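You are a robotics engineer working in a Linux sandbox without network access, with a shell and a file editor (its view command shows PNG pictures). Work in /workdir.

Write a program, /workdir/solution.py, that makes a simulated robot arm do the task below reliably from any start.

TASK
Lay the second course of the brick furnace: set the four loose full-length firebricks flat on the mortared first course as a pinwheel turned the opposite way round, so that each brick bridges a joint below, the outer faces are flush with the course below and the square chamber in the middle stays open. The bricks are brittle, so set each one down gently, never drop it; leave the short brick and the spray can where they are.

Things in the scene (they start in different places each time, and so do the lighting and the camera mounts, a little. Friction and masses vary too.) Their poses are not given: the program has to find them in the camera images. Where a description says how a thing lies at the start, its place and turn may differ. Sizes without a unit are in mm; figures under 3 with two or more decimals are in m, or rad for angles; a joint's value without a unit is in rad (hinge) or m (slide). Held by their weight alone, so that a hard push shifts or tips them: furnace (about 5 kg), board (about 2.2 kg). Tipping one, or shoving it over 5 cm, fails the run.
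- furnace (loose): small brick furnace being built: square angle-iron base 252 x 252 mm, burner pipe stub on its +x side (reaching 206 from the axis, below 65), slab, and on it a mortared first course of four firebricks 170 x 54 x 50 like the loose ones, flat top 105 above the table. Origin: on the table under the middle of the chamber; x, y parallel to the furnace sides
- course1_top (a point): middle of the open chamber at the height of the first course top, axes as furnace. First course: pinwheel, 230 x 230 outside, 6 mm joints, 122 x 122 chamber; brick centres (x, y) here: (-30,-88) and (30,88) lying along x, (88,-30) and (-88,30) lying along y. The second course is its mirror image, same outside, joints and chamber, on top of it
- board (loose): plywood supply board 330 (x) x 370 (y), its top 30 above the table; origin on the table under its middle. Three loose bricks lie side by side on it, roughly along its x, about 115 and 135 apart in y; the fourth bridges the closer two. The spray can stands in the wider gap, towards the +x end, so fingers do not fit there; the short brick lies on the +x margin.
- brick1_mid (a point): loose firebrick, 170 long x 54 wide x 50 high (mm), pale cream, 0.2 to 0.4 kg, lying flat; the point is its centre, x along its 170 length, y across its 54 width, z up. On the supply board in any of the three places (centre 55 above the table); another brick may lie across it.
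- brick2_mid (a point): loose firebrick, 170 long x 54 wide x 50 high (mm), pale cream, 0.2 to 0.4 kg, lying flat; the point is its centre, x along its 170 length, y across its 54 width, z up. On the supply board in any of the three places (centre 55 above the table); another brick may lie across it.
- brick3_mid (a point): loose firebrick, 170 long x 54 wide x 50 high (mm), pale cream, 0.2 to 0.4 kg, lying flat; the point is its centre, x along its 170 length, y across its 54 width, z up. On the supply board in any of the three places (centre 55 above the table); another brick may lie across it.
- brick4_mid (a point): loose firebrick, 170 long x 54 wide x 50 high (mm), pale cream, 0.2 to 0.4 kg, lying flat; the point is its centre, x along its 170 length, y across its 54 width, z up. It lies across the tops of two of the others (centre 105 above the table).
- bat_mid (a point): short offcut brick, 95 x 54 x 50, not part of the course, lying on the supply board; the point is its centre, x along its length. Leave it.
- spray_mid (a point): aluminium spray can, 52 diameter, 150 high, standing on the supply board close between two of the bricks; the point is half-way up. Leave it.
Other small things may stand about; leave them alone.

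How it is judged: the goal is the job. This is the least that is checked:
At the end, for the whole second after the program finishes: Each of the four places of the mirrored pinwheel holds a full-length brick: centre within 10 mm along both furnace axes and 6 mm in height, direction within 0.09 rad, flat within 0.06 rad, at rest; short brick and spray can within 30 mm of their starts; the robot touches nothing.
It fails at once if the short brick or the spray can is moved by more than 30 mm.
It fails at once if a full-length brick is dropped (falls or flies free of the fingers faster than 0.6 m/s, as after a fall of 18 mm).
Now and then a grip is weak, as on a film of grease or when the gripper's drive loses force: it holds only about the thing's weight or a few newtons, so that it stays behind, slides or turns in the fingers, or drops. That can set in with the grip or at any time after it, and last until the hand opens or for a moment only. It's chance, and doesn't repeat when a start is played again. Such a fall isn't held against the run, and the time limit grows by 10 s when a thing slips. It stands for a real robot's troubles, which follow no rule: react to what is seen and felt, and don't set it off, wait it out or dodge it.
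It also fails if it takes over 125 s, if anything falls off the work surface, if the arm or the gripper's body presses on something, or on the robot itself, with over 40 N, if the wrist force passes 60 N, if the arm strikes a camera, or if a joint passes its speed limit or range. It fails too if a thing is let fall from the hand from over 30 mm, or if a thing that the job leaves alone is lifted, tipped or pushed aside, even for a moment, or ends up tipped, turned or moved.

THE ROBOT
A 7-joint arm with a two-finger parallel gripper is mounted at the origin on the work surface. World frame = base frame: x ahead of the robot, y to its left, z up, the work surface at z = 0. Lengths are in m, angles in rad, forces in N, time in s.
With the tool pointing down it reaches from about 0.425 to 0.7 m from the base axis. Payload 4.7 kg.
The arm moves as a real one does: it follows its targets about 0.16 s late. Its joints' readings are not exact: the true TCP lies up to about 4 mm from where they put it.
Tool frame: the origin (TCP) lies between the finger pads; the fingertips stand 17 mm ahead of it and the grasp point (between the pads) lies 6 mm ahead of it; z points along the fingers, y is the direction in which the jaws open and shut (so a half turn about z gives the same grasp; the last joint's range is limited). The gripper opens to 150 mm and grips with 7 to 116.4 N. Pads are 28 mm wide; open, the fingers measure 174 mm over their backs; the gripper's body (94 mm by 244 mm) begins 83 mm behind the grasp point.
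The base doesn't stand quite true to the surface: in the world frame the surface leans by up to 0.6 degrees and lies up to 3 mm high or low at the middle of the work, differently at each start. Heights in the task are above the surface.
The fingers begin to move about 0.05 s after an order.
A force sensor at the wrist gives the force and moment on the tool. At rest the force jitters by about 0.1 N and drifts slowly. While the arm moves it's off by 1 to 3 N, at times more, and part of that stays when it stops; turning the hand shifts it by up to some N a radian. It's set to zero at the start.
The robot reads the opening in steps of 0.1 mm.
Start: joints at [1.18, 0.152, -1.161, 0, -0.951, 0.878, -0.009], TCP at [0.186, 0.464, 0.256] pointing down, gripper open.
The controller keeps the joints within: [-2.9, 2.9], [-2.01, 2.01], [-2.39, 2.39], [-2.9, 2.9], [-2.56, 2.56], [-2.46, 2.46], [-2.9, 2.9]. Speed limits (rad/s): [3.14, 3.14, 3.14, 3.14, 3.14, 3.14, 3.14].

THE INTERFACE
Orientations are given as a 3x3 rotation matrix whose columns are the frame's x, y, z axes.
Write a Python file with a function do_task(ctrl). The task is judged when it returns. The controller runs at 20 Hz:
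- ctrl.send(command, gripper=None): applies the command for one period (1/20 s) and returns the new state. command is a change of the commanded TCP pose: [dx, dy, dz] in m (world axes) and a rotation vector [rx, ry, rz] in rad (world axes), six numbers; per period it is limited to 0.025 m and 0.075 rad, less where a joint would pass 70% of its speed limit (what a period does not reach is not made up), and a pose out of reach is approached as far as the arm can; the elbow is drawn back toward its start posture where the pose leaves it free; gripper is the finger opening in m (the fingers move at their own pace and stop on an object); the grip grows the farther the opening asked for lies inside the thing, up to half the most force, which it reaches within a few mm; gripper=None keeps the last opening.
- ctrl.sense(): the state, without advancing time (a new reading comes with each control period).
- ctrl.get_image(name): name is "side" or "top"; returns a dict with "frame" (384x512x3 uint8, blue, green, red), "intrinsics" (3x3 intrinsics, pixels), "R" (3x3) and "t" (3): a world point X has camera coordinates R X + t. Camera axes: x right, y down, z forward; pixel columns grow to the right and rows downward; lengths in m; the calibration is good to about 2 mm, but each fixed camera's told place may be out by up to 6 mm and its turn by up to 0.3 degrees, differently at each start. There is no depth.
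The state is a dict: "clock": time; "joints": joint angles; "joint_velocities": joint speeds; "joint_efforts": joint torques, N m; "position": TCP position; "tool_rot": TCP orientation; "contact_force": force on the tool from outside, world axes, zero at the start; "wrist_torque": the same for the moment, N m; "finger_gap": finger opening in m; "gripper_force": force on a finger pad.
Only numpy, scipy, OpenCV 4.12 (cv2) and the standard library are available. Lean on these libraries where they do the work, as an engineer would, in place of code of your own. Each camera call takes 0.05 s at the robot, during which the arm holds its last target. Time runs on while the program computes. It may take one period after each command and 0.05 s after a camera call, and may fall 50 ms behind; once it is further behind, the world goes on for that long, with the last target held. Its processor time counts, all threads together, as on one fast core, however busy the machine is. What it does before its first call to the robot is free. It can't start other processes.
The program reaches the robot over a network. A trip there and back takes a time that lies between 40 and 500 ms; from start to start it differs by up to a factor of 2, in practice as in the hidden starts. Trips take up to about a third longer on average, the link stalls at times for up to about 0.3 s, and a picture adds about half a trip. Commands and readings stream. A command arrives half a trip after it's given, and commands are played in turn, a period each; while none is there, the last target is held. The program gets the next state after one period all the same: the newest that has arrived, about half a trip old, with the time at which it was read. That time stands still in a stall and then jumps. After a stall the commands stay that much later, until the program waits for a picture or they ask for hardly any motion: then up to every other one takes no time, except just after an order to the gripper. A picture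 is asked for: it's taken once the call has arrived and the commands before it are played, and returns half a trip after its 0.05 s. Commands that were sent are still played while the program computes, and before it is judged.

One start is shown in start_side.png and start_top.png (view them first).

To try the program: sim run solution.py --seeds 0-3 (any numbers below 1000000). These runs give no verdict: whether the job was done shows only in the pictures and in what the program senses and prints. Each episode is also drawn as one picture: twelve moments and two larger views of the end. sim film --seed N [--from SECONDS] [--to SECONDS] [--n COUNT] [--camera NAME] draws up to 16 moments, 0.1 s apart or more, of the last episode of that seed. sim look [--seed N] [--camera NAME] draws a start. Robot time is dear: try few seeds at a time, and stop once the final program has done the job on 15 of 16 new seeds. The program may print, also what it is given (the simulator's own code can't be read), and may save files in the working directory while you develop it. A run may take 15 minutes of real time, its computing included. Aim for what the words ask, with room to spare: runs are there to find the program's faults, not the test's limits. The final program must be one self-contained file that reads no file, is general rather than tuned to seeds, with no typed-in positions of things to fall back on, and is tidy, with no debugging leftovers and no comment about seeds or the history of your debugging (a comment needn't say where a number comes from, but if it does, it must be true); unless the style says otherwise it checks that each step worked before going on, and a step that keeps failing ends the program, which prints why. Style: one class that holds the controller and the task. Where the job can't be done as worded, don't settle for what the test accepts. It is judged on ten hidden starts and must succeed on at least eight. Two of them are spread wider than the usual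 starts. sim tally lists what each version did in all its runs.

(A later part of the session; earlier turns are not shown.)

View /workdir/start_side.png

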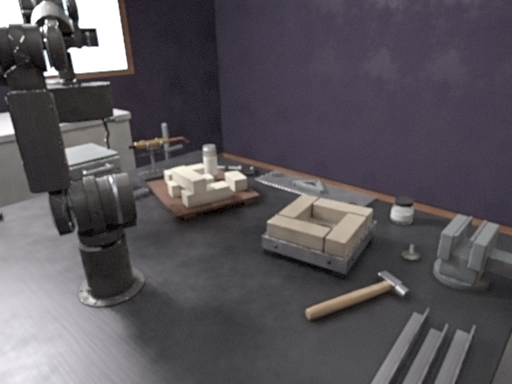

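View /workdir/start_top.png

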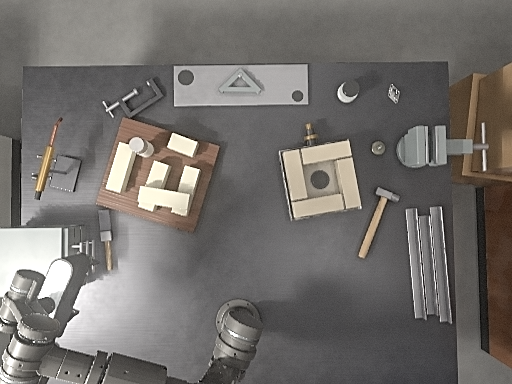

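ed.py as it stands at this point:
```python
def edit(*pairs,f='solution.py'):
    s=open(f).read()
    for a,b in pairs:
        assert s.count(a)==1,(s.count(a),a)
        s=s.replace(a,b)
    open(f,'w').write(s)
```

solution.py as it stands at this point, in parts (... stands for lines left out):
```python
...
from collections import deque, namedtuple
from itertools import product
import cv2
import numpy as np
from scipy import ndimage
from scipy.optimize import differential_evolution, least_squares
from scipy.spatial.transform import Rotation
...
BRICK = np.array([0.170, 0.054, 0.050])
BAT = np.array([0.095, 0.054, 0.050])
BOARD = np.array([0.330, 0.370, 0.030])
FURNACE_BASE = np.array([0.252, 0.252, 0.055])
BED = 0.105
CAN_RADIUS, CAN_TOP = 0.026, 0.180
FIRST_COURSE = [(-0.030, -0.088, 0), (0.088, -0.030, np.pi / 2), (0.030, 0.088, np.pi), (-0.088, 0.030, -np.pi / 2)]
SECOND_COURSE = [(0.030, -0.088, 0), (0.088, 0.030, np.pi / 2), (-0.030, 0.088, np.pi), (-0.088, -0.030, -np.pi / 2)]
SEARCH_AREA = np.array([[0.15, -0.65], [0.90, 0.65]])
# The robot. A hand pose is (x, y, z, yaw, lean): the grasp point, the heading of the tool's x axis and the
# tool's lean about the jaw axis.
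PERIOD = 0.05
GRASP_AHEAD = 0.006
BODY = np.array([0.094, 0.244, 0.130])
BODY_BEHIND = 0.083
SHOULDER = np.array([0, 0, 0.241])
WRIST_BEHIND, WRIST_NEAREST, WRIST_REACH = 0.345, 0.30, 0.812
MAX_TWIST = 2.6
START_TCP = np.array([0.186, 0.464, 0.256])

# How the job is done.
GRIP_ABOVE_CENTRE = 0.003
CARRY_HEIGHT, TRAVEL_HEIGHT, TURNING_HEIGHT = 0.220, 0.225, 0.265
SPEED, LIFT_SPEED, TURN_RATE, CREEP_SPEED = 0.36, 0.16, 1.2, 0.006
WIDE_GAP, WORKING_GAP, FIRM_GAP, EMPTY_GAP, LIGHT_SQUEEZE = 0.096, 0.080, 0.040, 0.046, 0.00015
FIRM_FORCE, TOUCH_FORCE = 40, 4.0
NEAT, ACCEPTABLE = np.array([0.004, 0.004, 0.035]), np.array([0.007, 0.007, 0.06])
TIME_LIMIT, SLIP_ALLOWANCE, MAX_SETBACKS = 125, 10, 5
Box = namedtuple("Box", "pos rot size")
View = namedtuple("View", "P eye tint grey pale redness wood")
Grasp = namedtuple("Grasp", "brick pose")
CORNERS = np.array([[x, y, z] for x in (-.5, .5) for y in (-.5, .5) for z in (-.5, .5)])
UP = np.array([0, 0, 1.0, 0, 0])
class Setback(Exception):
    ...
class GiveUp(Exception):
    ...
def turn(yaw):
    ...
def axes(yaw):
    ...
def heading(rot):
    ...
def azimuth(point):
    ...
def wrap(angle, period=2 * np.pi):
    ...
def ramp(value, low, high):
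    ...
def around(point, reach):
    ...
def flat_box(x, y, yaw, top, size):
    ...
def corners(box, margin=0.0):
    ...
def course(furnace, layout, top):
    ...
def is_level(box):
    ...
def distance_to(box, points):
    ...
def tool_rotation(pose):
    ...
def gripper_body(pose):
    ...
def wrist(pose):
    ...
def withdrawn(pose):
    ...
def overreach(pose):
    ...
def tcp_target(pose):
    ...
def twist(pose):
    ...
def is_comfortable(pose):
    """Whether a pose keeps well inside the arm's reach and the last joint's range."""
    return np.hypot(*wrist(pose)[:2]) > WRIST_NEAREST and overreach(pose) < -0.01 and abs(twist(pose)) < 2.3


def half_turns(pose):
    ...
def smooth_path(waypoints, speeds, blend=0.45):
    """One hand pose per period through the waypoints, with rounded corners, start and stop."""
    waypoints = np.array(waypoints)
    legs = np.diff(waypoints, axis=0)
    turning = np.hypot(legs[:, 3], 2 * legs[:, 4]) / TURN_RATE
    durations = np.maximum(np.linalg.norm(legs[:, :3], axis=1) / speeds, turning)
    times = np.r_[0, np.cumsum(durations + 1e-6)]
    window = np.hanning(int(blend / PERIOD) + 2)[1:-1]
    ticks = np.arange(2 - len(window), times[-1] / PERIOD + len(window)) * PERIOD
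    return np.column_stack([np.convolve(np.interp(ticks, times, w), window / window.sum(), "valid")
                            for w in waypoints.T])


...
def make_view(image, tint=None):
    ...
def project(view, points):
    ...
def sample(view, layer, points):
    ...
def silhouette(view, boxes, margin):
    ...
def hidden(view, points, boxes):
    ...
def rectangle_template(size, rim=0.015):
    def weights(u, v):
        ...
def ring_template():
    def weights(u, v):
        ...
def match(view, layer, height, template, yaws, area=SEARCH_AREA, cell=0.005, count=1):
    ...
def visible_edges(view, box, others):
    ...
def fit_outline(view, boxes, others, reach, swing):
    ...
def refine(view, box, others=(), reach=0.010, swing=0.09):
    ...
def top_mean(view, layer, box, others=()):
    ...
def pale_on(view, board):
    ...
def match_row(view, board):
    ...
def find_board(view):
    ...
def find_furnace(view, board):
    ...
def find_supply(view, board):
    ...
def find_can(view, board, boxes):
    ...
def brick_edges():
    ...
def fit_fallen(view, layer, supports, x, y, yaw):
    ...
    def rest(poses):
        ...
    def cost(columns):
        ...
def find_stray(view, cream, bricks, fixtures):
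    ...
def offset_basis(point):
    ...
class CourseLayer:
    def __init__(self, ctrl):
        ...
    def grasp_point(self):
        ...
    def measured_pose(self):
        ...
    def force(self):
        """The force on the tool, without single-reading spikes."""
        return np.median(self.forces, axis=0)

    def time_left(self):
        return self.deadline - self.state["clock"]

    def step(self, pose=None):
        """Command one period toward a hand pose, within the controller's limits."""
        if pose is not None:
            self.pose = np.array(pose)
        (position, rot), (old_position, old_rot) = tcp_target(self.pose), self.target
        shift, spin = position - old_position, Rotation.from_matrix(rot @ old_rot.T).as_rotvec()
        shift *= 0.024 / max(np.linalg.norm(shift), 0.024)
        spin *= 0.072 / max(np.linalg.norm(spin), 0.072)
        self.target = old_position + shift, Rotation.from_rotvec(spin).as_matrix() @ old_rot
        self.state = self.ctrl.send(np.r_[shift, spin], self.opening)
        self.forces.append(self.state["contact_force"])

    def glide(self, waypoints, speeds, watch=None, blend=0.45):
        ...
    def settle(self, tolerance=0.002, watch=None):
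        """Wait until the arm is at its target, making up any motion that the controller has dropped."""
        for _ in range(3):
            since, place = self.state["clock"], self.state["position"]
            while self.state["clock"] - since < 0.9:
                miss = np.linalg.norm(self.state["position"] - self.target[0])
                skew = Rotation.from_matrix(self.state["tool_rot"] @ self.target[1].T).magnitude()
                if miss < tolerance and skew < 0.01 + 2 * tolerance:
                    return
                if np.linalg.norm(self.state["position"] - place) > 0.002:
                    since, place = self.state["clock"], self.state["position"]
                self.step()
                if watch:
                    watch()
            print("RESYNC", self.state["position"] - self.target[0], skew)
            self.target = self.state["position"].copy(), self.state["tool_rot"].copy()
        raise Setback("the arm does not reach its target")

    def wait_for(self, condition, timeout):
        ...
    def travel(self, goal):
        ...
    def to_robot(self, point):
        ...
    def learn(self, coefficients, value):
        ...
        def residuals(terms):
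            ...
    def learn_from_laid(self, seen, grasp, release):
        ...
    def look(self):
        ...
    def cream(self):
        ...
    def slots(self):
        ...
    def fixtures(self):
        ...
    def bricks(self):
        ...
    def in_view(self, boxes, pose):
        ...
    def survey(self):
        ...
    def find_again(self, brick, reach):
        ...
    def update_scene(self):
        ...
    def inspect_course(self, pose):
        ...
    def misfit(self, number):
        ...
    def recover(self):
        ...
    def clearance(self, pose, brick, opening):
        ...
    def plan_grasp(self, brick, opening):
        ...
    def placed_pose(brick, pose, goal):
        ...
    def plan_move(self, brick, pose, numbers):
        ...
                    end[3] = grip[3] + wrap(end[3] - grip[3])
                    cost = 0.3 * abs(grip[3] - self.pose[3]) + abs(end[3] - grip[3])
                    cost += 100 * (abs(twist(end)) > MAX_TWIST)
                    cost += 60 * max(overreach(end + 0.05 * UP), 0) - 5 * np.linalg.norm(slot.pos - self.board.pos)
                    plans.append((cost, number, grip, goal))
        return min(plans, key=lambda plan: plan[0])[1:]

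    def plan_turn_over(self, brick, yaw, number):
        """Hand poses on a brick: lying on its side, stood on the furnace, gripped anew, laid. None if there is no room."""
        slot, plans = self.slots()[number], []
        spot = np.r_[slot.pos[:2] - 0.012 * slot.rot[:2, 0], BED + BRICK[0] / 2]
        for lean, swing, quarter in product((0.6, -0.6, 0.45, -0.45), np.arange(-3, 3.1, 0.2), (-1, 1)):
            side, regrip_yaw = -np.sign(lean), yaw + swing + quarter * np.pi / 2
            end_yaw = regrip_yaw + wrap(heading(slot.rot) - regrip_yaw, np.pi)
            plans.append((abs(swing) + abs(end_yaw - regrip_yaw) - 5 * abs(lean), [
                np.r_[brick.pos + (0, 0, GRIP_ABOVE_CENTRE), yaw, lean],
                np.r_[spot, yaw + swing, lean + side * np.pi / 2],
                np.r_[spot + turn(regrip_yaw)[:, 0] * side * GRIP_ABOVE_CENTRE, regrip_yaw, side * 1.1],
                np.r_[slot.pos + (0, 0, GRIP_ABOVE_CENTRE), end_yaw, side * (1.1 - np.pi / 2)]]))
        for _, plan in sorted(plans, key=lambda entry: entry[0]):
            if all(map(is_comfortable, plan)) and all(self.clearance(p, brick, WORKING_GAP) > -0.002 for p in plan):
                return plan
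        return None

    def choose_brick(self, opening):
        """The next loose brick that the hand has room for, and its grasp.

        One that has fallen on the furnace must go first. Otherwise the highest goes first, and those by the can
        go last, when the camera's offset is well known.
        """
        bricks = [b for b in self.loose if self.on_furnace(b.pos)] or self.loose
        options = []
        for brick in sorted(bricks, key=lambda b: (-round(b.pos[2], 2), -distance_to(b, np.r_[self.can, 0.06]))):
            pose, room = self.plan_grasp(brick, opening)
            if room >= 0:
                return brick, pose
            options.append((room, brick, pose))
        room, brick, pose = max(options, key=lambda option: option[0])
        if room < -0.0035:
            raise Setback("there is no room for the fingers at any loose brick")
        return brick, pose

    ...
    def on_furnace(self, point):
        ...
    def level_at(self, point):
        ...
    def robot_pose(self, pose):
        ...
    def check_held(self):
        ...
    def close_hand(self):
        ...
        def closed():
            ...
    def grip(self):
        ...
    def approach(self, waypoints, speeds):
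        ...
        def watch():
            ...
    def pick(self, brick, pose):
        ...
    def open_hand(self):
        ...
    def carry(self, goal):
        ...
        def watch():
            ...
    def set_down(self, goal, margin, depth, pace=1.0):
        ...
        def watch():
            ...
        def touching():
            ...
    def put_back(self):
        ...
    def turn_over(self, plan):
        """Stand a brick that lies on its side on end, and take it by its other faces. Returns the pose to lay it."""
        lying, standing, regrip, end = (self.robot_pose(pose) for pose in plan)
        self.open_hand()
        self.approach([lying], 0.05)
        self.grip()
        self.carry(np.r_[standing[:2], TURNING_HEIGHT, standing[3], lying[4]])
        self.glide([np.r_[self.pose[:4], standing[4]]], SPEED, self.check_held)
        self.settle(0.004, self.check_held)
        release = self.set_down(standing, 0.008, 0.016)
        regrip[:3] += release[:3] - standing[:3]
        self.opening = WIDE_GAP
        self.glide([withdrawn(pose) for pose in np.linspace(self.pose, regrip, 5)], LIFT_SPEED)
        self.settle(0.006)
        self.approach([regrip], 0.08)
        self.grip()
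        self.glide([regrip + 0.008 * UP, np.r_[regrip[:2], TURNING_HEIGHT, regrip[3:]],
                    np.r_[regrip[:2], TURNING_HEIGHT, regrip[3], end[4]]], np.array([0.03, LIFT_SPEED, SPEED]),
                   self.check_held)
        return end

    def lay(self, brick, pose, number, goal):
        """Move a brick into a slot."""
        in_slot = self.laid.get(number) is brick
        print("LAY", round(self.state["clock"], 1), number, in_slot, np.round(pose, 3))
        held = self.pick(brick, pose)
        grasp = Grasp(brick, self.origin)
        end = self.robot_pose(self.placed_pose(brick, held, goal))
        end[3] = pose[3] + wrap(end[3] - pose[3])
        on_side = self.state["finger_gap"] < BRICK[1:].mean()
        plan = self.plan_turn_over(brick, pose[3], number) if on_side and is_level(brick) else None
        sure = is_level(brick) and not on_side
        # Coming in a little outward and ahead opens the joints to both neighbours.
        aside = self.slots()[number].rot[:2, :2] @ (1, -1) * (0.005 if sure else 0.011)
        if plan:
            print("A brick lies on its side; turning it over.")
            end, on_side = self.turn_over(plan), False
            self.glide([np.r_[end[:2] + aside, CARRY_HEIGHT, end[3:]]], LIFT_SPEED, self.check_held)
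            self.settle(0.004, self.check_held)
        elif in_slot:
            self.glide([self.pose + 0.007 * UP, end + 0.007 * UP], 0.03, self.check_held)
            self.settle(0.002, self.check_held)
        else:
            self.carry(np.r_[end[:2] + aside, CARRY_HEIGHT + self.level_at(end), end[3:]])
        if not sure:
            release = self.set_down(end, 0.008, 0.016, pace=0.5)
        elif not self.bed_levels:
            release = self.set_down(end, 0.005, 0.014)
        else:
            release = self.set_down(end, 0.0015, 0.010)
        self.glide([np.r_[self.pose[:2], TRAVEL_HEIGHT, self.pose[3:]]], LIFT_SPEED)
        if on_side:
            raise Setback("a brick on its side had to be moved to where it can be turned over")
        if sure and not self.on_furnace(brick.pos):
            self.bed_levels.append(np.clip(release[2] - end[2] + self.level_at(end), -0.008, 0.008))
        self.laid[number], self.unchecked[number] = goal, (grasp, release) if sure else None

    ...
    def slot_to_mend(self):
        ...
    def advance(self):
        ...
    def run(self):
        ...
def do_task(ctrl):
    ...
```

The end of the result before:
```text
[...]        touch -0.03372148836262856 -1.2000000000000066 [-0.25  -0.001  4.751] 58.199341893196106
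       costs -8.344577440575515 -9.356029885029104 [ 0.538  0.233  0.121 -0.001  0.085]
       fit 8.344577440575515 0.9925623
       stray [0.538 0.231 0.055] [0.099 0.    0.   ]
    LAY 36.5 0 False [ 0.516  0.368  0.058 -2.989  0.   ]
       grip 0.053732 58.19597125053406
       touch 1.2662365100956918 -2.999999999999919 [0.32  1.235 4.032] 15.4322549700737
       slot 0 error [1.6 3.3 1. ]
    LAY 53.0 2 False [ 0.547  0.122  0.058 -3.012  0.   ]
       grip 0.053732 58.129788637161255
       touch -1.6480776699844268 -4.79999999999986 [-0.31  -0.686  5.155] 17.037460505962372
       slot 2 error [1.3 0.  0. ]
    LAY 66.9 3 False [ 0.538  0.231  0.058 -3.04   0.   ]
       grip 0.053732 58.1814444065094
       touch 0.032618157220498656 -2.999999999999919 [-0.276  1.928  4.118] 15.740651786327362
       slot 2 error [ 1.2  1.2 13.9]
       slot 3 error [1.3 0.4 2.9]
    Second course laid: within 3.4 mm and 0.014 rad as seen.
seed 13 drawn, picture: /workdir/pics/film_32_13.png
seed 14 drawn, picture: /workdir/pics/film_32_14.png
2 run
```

```bash
cd /workdir; python3 - <<'E'
import pickle,glob,numpy as np
np.set_printoptions(precision=0,suppress=True,linewidth=220)
for f in sorted(glob.glob('logs/*.pkl')):
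    log,_=pickle.load(open(f,'rb'))
    if len(log)<50: continue
    g=np.array([l[1] for l in log]);F=np.array([l[2]['gripper_force'] for l in log]);T=np.array([l[2]['clock'] for l in log]);G=np.array([l[2]['finger_gap'] for l in log]);Z=np.array([l[2]['position'][2] for l in log])
    i=1;t0=0
    while i<len(log)-1:
        if F[i-1]<40<F[i] and F[max(0,i-12):i].min()<1: t0=T[i]
        if g[i]<.045 and F[i-1]>45 and F[i]<45:
            print(f[5:9],'t%.1f since grip %.2f z%.0f'%(T[i],T[i]-t0,Z[i]*1000),F[i-3:i+16],'gap %.1f'%(G[i+14]*1000));i+=15
        i+=1
E
```

```text
4977 t37.3 since grip 0.20 z63 [58. 58. 58. 19. 18. 18. 18. 18. 18. 18. 18. 18. 18. 18. 18. 18. 18. 18. 18.] gap 53.9
6089 t36.3 since grip 2.84 z238 [58. 58. 58. 24. 58. 58. 58. 58. 58. 58. 58. 58. 58. 58. 58. 58. 58. 58. 58.] gap 53.7
6141 t5.5 since grip 0.20 z114 [58. 58. 58. 33. 10.  9.  9.  9.  9.  9.  9.  9.  9.  9.  9.  9.  9.  9.  9.] gap 53.9
6141 t17.2 since grip 0.20 z114 [58. 58. 58. 25.  9.  8.  8.  8.  8.  8.  8.  8.  8.  8.  8.  8.  8.  8.  8.] gap 53.9
6279 t7.9 since grip 2.25 z232 [58. 58. 58.  0.  0.  0.  0.  0.  0.  0.  0.  0.  0.  0.  0.  0.  0.  0.  0.] gap 41.6
6279 t35.6 since grip 2.21 z233 [58. 58. 58.  0.  0.  0.  0.  0.  0.  0.  0.  0.  0.  0.  0.  0.  0.  0.  0.] gap 40.0
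6279 t9.0 since grip 2.21 z233 [58. 58. 58.  0.  0.  0.  0.  0.  0.  0.  0.  0.  0.  0.  0.  0.  0.  0.  0.] gap 62.1
6279 t35.2 since grip 2.01 z229 [58. 58. 58.  0.  0.  0.  0.  0.  0.  0.  0.  0.  0.  0.  0.  0.  0.  0.  0.] gap 65.7
6279 t43.1 since grip 0.45 z64 [58. 58. 58. 29. 27. 26. 26. 26. 26. 26. 26. 26. 26. 26. 26. 26. 26. 26. 26.] gap 49.9
6357 t22.3 since grip 0.18 z63 [58. 58. 58. 14.  6.  6.  6.  6.  6.  6.  6.  6.  6.  6.  6.  6.  6.  6.  6.] gap 53.9
6357 t35.5 since grip 3.35 z230 [58. 58. 58.  0.  0.  0.  0.  0.  0.  0.  0.  0.  0.  0.  0.  0.  0.  0.  0.] gap 46.1
6636 t7.8 since grip 2.27 z232 [58. 58. 58.  0.  0.  0.  0.  0.  0.  0.  0.  0.  0.  0.  0.  0.  0.  0.  0.] gap 41.6
6636 t48.5 since grip 0.26 z63 [58. 58. 53. 45. 44. 44. 44. 44. 44. 44. 44. 44. 44. 44. 44. 44. 44. 44. 44.] gap 53.8
6702 t25.6 since grip 3.50 z230 [58. 58. 58. 12.  0.  0.  0.  0.  0.  0.  0.  0.  0.  0.  0.  0.  0.  0.  0.] gap 40.0
6702 t20.0 since grip 0.22 z64 [58. 58. 58. 14. 11. 11. 11. 11. 11. 11. 11. 11. 11. 11. 11. 11. 11. 11. 11.] gap 53.9
6702 t31.0 since grip 0.25 z64 [58. 58. 58. 31. 23. 22. 22. 22. 22. 22. 22. 22. 22. 22. 22. 58. 58. 58. 58.] gap 53.7
```

```bash
cd /workdir; cat > mk2.py <<'E'
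import sys,subprocess
subprocess.run('python3 mk.py',shell=True)
from ed import edit
edit(('''        on_side = self.state["finger_gap"] < BRICK[1:].mean()
''','''        forced = len(self.laid) == %s and not hasattr(self, "did") and not in_slot
        if forced: self.did = 1
        on_side = self.state["finger_gap"] < BRICK[1:].mean() or forced
'''%sys.argv[1]),("self.turn_over(plan), False","self.turn_over(plan), forced"),('print("A brick lies on its side; turning it over.")','print("turning", self.state["clock"], np.array(plan))'),f='dev.py')
E
F="grep -v -e learn -e pinch -e AGAIN -e costs"
python3 mk2.py 1; sim run dev.py --seeds 15 | $F; python3 mk2.py 3; sim run dev.py --seeds 16 | $F
```

```text
seed 15: stopped at 52.75 s: the force at the wrist passed 60 N (52.75 s, 0.42 s of it while the program computed)
  peaks (forces smoothed over 0.04 s; joint_speed as a share of its limit): {'wrist_N': 63.12, 'joint_speed': 0.7}
  printed:
    /workdir/logs/6803480103.pkl
    LAY 0.3 3 False [ 0.487 -0.358  0.108 -1.885  0.   ]
       grip 0.053732 58.17107677459717
       touch 3.5622707169061796 0.5000000000000837 [ 0.407 -0.48   5.881] 16.01628452539444
       slot 3 error [0.8 3.2 9.1]
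    LAY 17.8 2 False [ 0.484 -0.421  0.058 -3.551  0.   ]
       grip 0.053833 58.07538986206055
    turning 21.3333 [[ 0.484 -0.421  0.058 -3.551 -0.45 ]
     [ 0.55   0.23   0.19  -3.951  1.121]
     [ 0.548  0.228  0.19  -2.38   1.1  ]
     [ 0.539  0.234  0.133 -3.509 -0.471]]
       grip 0.053833 57.997854351997375
       touch -4.364447907854868 -7.899999999999713 [0.319 0.063 4.924] 16.754069924354553
    RESYNC [ 0.     0.024 -0.   ] 0.32433144092699456
    RESYNC [0.007 0.014 0.006] 0.17133395730067133
       grip 0.049793000000000004 58.10508906841278
    RESYNC [-0.016 -0.166 -0.086] 0.7075958028022861
seed 15 drawn, picture: /workdir/pics/film_33_15.png
1 run
seed 16: stopped at 64.40 s: the arm or the gripper's body pressed on something with over 40 N (64.4 s, 0.56 s of it while the program computed)
  peaks (forces smoothed over 0.04 s; joint_speed as a share of its limit): {'wrist_N': 41.91, 'joint_speed': 0.49}
  printed:
    /workdir/logs/6853842213.pkl
    LAY 0.4 1 False [ 0.457  0.066  0.108 -1.267  0.   ]
       grip 0.053833 58.10375154018402
       touch 1.3047491761591923 -3.699999999999842 [-1.62   2.326  4.854] 14.407089203596115
       slot 1 error [0.3 2.2 7.2]
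    LAY 16.5 0 False [ 0.483  0.012  0.058 -2.839  0.   ]
       grip 0.053732 58.20098698139191
       touch 0.5779052322575362 -3.8999999999999035 [-0.737  0.225  4.027] 15.447772443294525
       slot 0 error [ 0.9  1.8 14.9]
    LAY 31.6 2 False [ 0.376  0.241  0.058 -2.788  0.   ]
       grip 0.053833 58.0606734752655
       touch 0.28642026764705286 -3.899999999999876 [-0.678  0.124  4.163] 15.558102428913116
    LAY 45.9 3 False [ 0.438  0.125  0.058 -2.753  0.1  ]
       grip 0.053833 58.243297934532166
    turning 49.3167 [[ 0.438  0.125  0.058 -2.753  0.45 ]
     [ 0.494 -0.241  0.19  -2.753 -1.121]
     [ 0.493 -0.238  0.19  -1.183 -1.1  ]
     [ 0.492 -0.253  0.133 -1.697  0.471]]
       grip 0.053833 58.04620027542114
       touch 1.4848582588100623 -2.49999999999978 [-0.008 -0.375  4.198] 15.804492831230164
seed 16 drawn, picture: /workdir/pics/film_34_16.png
1 run
```

```bash
cd /workdir; sim film --seed 15 --from 21 --to 52.7 --n 16; sim film --seed 16 --from 52 --to 64.4 --n 16
```

```text
picture: /workdir/pics/part_0_15.png
picture: /workdir/pics/part_1_16.png
```

View /workdir/pics/part_0_15.png

View /workdir/pics/part_1_16.png

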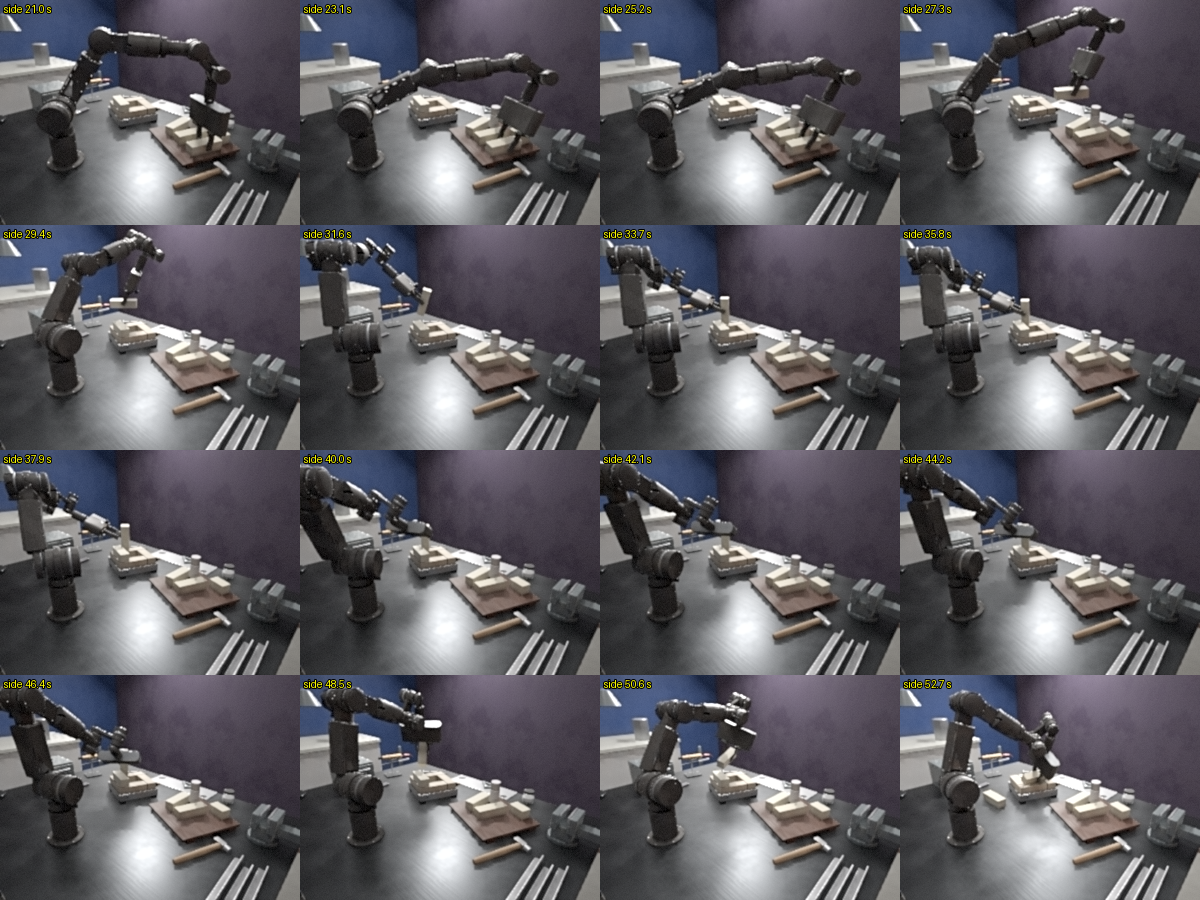

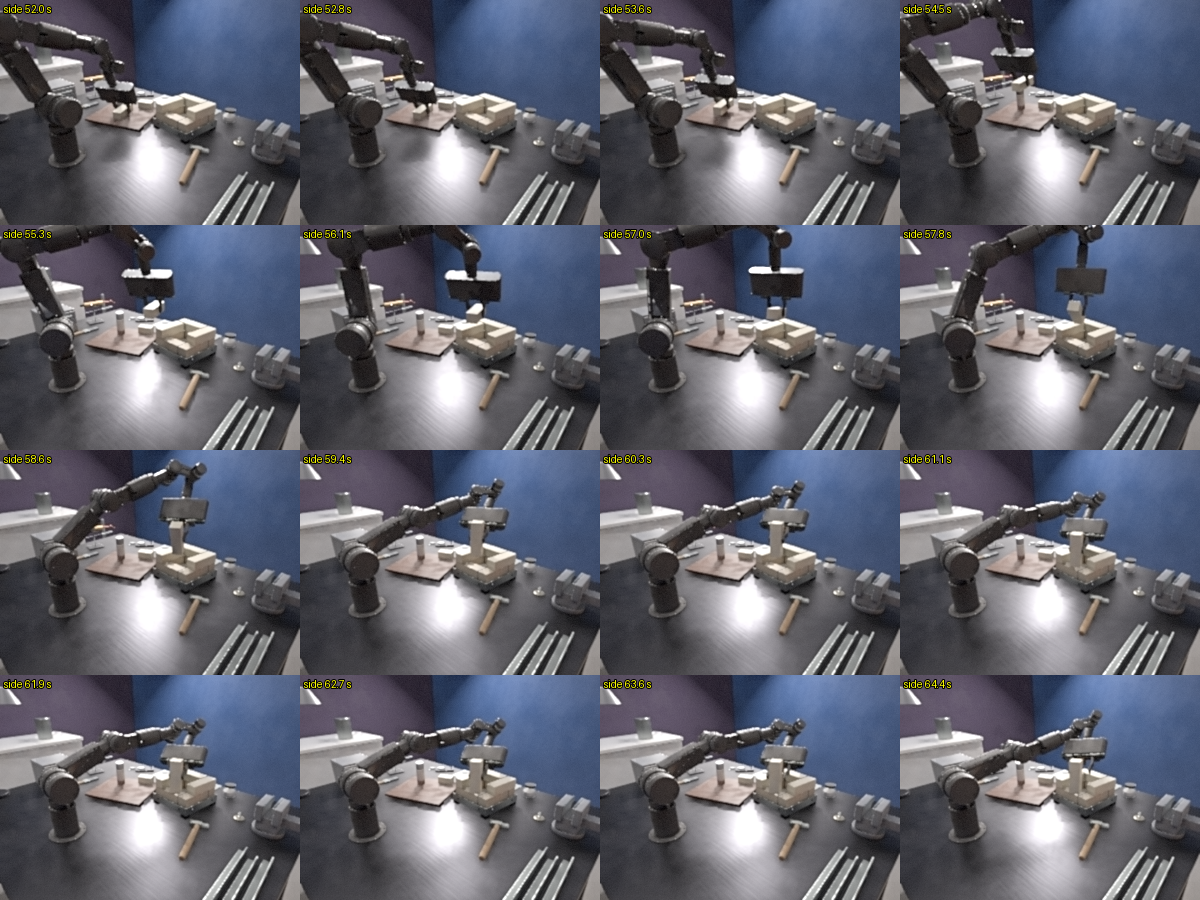

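```bash
cd /workdir; python3 - <<'E'
from ed import edit
s=open('solution.py').read()
i=s.index("    def plan_turn_over");j=s.index("    def choose_brick")
s=s[:i]+'''    def plan_turn_over(self, brick, yaw, number):
        """Hand poses on a brick: lying on its side, stood on the furnace, gripped anew, and laid.

        The hand holds the standing brick from either side of the line to the base, well away from the wrist's
        singularity on that line. Returns None if there is no room.
        """
        slot = self.slots()[number]
        spot = np.r_[slot.pos[:2] - 0.012 * slot.rot[:2, 0], BED + BRICK[0] / 2]
        inward = azimuth(spot) - np.pi
        for lean, side in product((-0.6, 0.6, -0.45, 0.45), (-1, 1)):
            first, second = inward + side * np.pi / 4 * (1 if lean < 0 else -3), inward - side * np.pi / 4
            plan = [np.r_[brick.pos + (0, 0, GRIP_ABOVE_CENTRE), yaw, lean],
                    np.r_[spot, first, lean - np.copysign(np.pi / 2, lean)],
                    np.r_[spot + turn(second)[:, 0] * GRIP_ABOVE_CENTRE, second, 1.1],
                    np.r_[slot.pos + (0, 0, GRIP_ABOVE_CENTRE), second + wrap(heading(slot.rot) - second, np.pi),
                          1.1 - np.pi / 2]]
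            if all(is_comfortable(p) and self.clearance(p, brick, WORKING_GAP) > -0.002 for p in plan):
                return plan
        return None

'''+s[j:]
open('solution.py','w').write(s)
edit(("""        self.glide([withdrawn(pose) for pose in np.linspace(self.pose, regrip, 5)], LIFT_SPEED)
""","""        leave, enter = withdrawn(self.pose), withdrawn(regrip)
        upright = [np.r_[pose[:2], BED + BRICK[0] + 0.035, pose[3], 0] for pose in (leave, enter)]
        self.glide([leave, *upright, enter], LIFT_SPEED)
"""),
("0.345, 0.30, 0.812","0.345, 0.27, 0.812"),
("overreach(pose) < -0.01 and abs(twist(pose)) < 2.3","overreach(pose) < 0 and abs(twist(pose)) < MAX_TWIST"),
('''"""Whether a pose keeps well inside the''','''"""Whether a pose keeps inside the'''),
("np.hypot(legs[:, 3], 2 * legs[:, 4])","np.hypot(legs[:, 3], 1.6 * legs[:, 4])"),
('''    def step(self, pose=None):
        """Command one period toward a hand pose, within the controller's limits."""
        if pose is not None:
            self.pose = np.array(pose)
''','''    def step(self, pose=None):
        """Command one period toward a new hand pose, within the controller's limits, or gently toward the last."""
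        most_shift, most_spin = (0.004, 0.012) if pose is None else (0.024, 0.072)
        if pose is not None:
            self.pose = np.array(pose)
'''),
("shift *= 0.024 / max(np.linalg.norm(shift), 0.024)","shift *= most_shift / max(np.linalg.norm(shift), most_shift)"),
("spin *= 0.072 / max(np.linalg.norm(spin), 0.072)","spin *= most_spin / max(np.linalg.norm(spin), most_spin)"),
("""                miss = np.linalg.norm(self.state["position"] - self.target[0])
                skew = Rotation.from_matrix(self.state["tool_rot"] @ self.target[1].T).magnitude()
""","""                miss = np.linalg.norm(self.state["position"] - position)
                skew = Rotation.from_matrix(self.state["tool_rot"] @ rot.T).magnitude()
"""),
("""        for _ in range(3):
            since""","""        position, rot = tcp_target(self.pose)
        for _ in range(3):
            since"""),
)
E
F="grep -v -e learn -e pinch -e AGAIN -e costs"
python3 mk2.py 1; sim run dev.py --seeds 15 | $F; python3 mk2.py 3; sim run dev.py --seeds 16 | $F
```

```text
seed 15: ran (117.36 s, 1.09 s of it while the program computed)
  peaks (forces smoothed over 0.04 s; joint_speed as a share of its limit): {'wrist_N': 12.92, 'joint_speed': 0.53}
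  printed:
    /workdir/logs/6970931238.pkl
    LAY 0.3 3 False [ 0.487 -0.358  0.108 -1.885  0.   ]
       grip 0.053833 58.37517857551575
       touch 3.5491743678989494 0.5000000000001115 [ 0.388 -0.592  5.374] 16.100777685642242
       slot 3 error [0.9 3.1 9.1]
    LAY 17.8 2 False [ 0.484 -0.421  0.058 -3.551  0.   ]
       grip 0.053833 58.06986451148987
    turning 21.3167 [[ 0.484 -0.421  0.058 -3.551  0.6  ]
     [ 0.55   0.23   0.19  -0.389 -0.971]
     [ 0.549  0.227  0.19  -1.96   1.1  ]
     [ 0.539  0.234  0.133 -3.509 -0.471]]
       grip 0.053732 58.124701380729675
       touch -6.507919323244432 -10.29999999999967 [-1.22  -0.866  4.814] 16.927911937236786
       grip 0.049793000000000004 58.14788818359375
       touch 1.1810165445488574 -1.8999999999998185 [0.944 0.11  4.586] 13.399928659200668
    Setback at 58.2 s: a brick on its side had to be moved to where it can be turned over.
       fit 4.313359427301654 0.6845325
       stray [0.548 0.245 0.13 ] [2.775 0.    0.   ]
    LAY 60.7 2 False [ 0.548  0.245  0.133 -3.508 -0.   ]
       grip 0.049793000000000004 58.11509907245636
    turning 65.675 [[ 0.548  0.245  0.133 -3.508 -0.6  ]
     [ 0.55   0.23   0.19  -3.531  0.971]
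     [ 0.549  0.227  0.19  -1.96   1.1  ]
     [ 0.539  0.234  0.133 -3.509 -0.471]]
       grip 0.049793000000000004 58.047056794166565
       touch -6.678494056238549 -11.199999999999655 [-0.22   0.584  4.089] 17.471197843551636
       grip 0.053833 58.28668713569641
       touch 0.0739506136821777 -3.099999999999797 [1.176 0.617 4.911] 15.587150752544403
       slot 3 error [0.8 3.2 6.2]
       slot 2 error [ 5.2  5.4 12. ]
    LAY 102.6 0 False [ 0.564 -0.209  0.058 -3.134  0.35 ]
       grip 0.053833 58.12358200550079
       touch -2.3655472747156625 -5.399999999999877 [-1.338  0.529  4.877] 13.8097183406353
       slot 0 error [3.7 0.6 1.9]
    Stopped: time has run out.
seed 15 drawn, picture: /workdir/pics/film_35_15.png
1 run
seed 16: stopped at 125.01 s: out of time (125.01 s, 1.02 s of it while the program computed)
  peaks (forces smoothed over 0.04 s; joint_speed as a share of its limit): {'wrist_N': 17.88, 'joint_speed': 0.69}
  printed:
    /workdir/logs/7069253075.pkl
    LAY 0.4 1 False [ 0.457  0.066  0.108 -1.267  0.   ]
       grip 0.053833 58.10432016849518
       touch 1.3064337744857768 -3.6999999999998145 [-1.373  2.128  5.156] 14.3974269926548
       slot 1 error [0.3 2.2 9.1]
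    LAY 16.5 0 False [ 0.483  0.012  0.058 -2.839  0.   ]
       grip 0.053833 58.354055285453796
       touch 0.5639008085365493 -4.199999999999898 [-0.962  0.025  5.075] 15.4456427693367
       slot 0 error [ 0.8  1.6 13.9]
    LAY 31.6 2 False [ 0.376  0.241  0.058 -2.788  0.   ]
       grip 0.053833 58.06689977645874
       touch 0.2994647161516373 -3.899999999999876 [-0.477  0.474  4.764] 15.341058075428009
    LAY 45.6 3 False [ 0.439  0.125  0.058 -2.754  0.1  ]
       grip 0.053833 58.01642060279846
    turning 49.075 [[ 0.439  0.125  0.058 -2.754  0.45 ]
     [ 0.494 -0.241  0.19  -1.239 -1.121]
     [ 0.491 -0.242  0.19  -2.81   1.1  ]
     [ 0.492 -0.253  0.133 -1.697 -0.471]]
       grip 0.053833 58.04807424545288
       touch -0.04130373594943282 -3.9999999999997815 [0.538 0.587 4.142] 15.964164733886719
    RESYNC [-0.     0.003 -0.001] 0.015181723491521465
       grip 0.049793000000000004 58.10688614845276
       touch 6.851088345348089 2.0000000000000853 [0.188 1.054 4.872] 15.244037210941315
    Setback at 85.7 s: a brick on its side had to be moved to where it can be turned over.
       fit 6.828186776663927 0.99500704
       stray [ 0.493 -0.25   0.13 ] [1.436 0.    0.   ]
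    LAY 89.2 3 False [ 0.493 -0.25   0.133 -4.847 -0.   ]
       grip 0.049793000000000004 57.217063307762146
    turning 94.1083 [[ 0.493 -0.25   0.133 -4.847 -0.6  ]
     [ 0.494 -0.241  0.19  -4.38   0.971]
     [ 0.491 -0.242  0.19  -2.81   1.1  ]
     [ 0.492 -0.253  0.133 -1.697 -0.471]]
       grip 0.049793000000000004 54.24902379512787
       touch 0.8818535979291942 -4.5999999999997705 [-0.614  0.38   4.328] 17.09485352039337
       grip 0.053833 58.0881804227829
seed 16 drawn, picture: /workdir/pics/film_36_16.png
1 run
```

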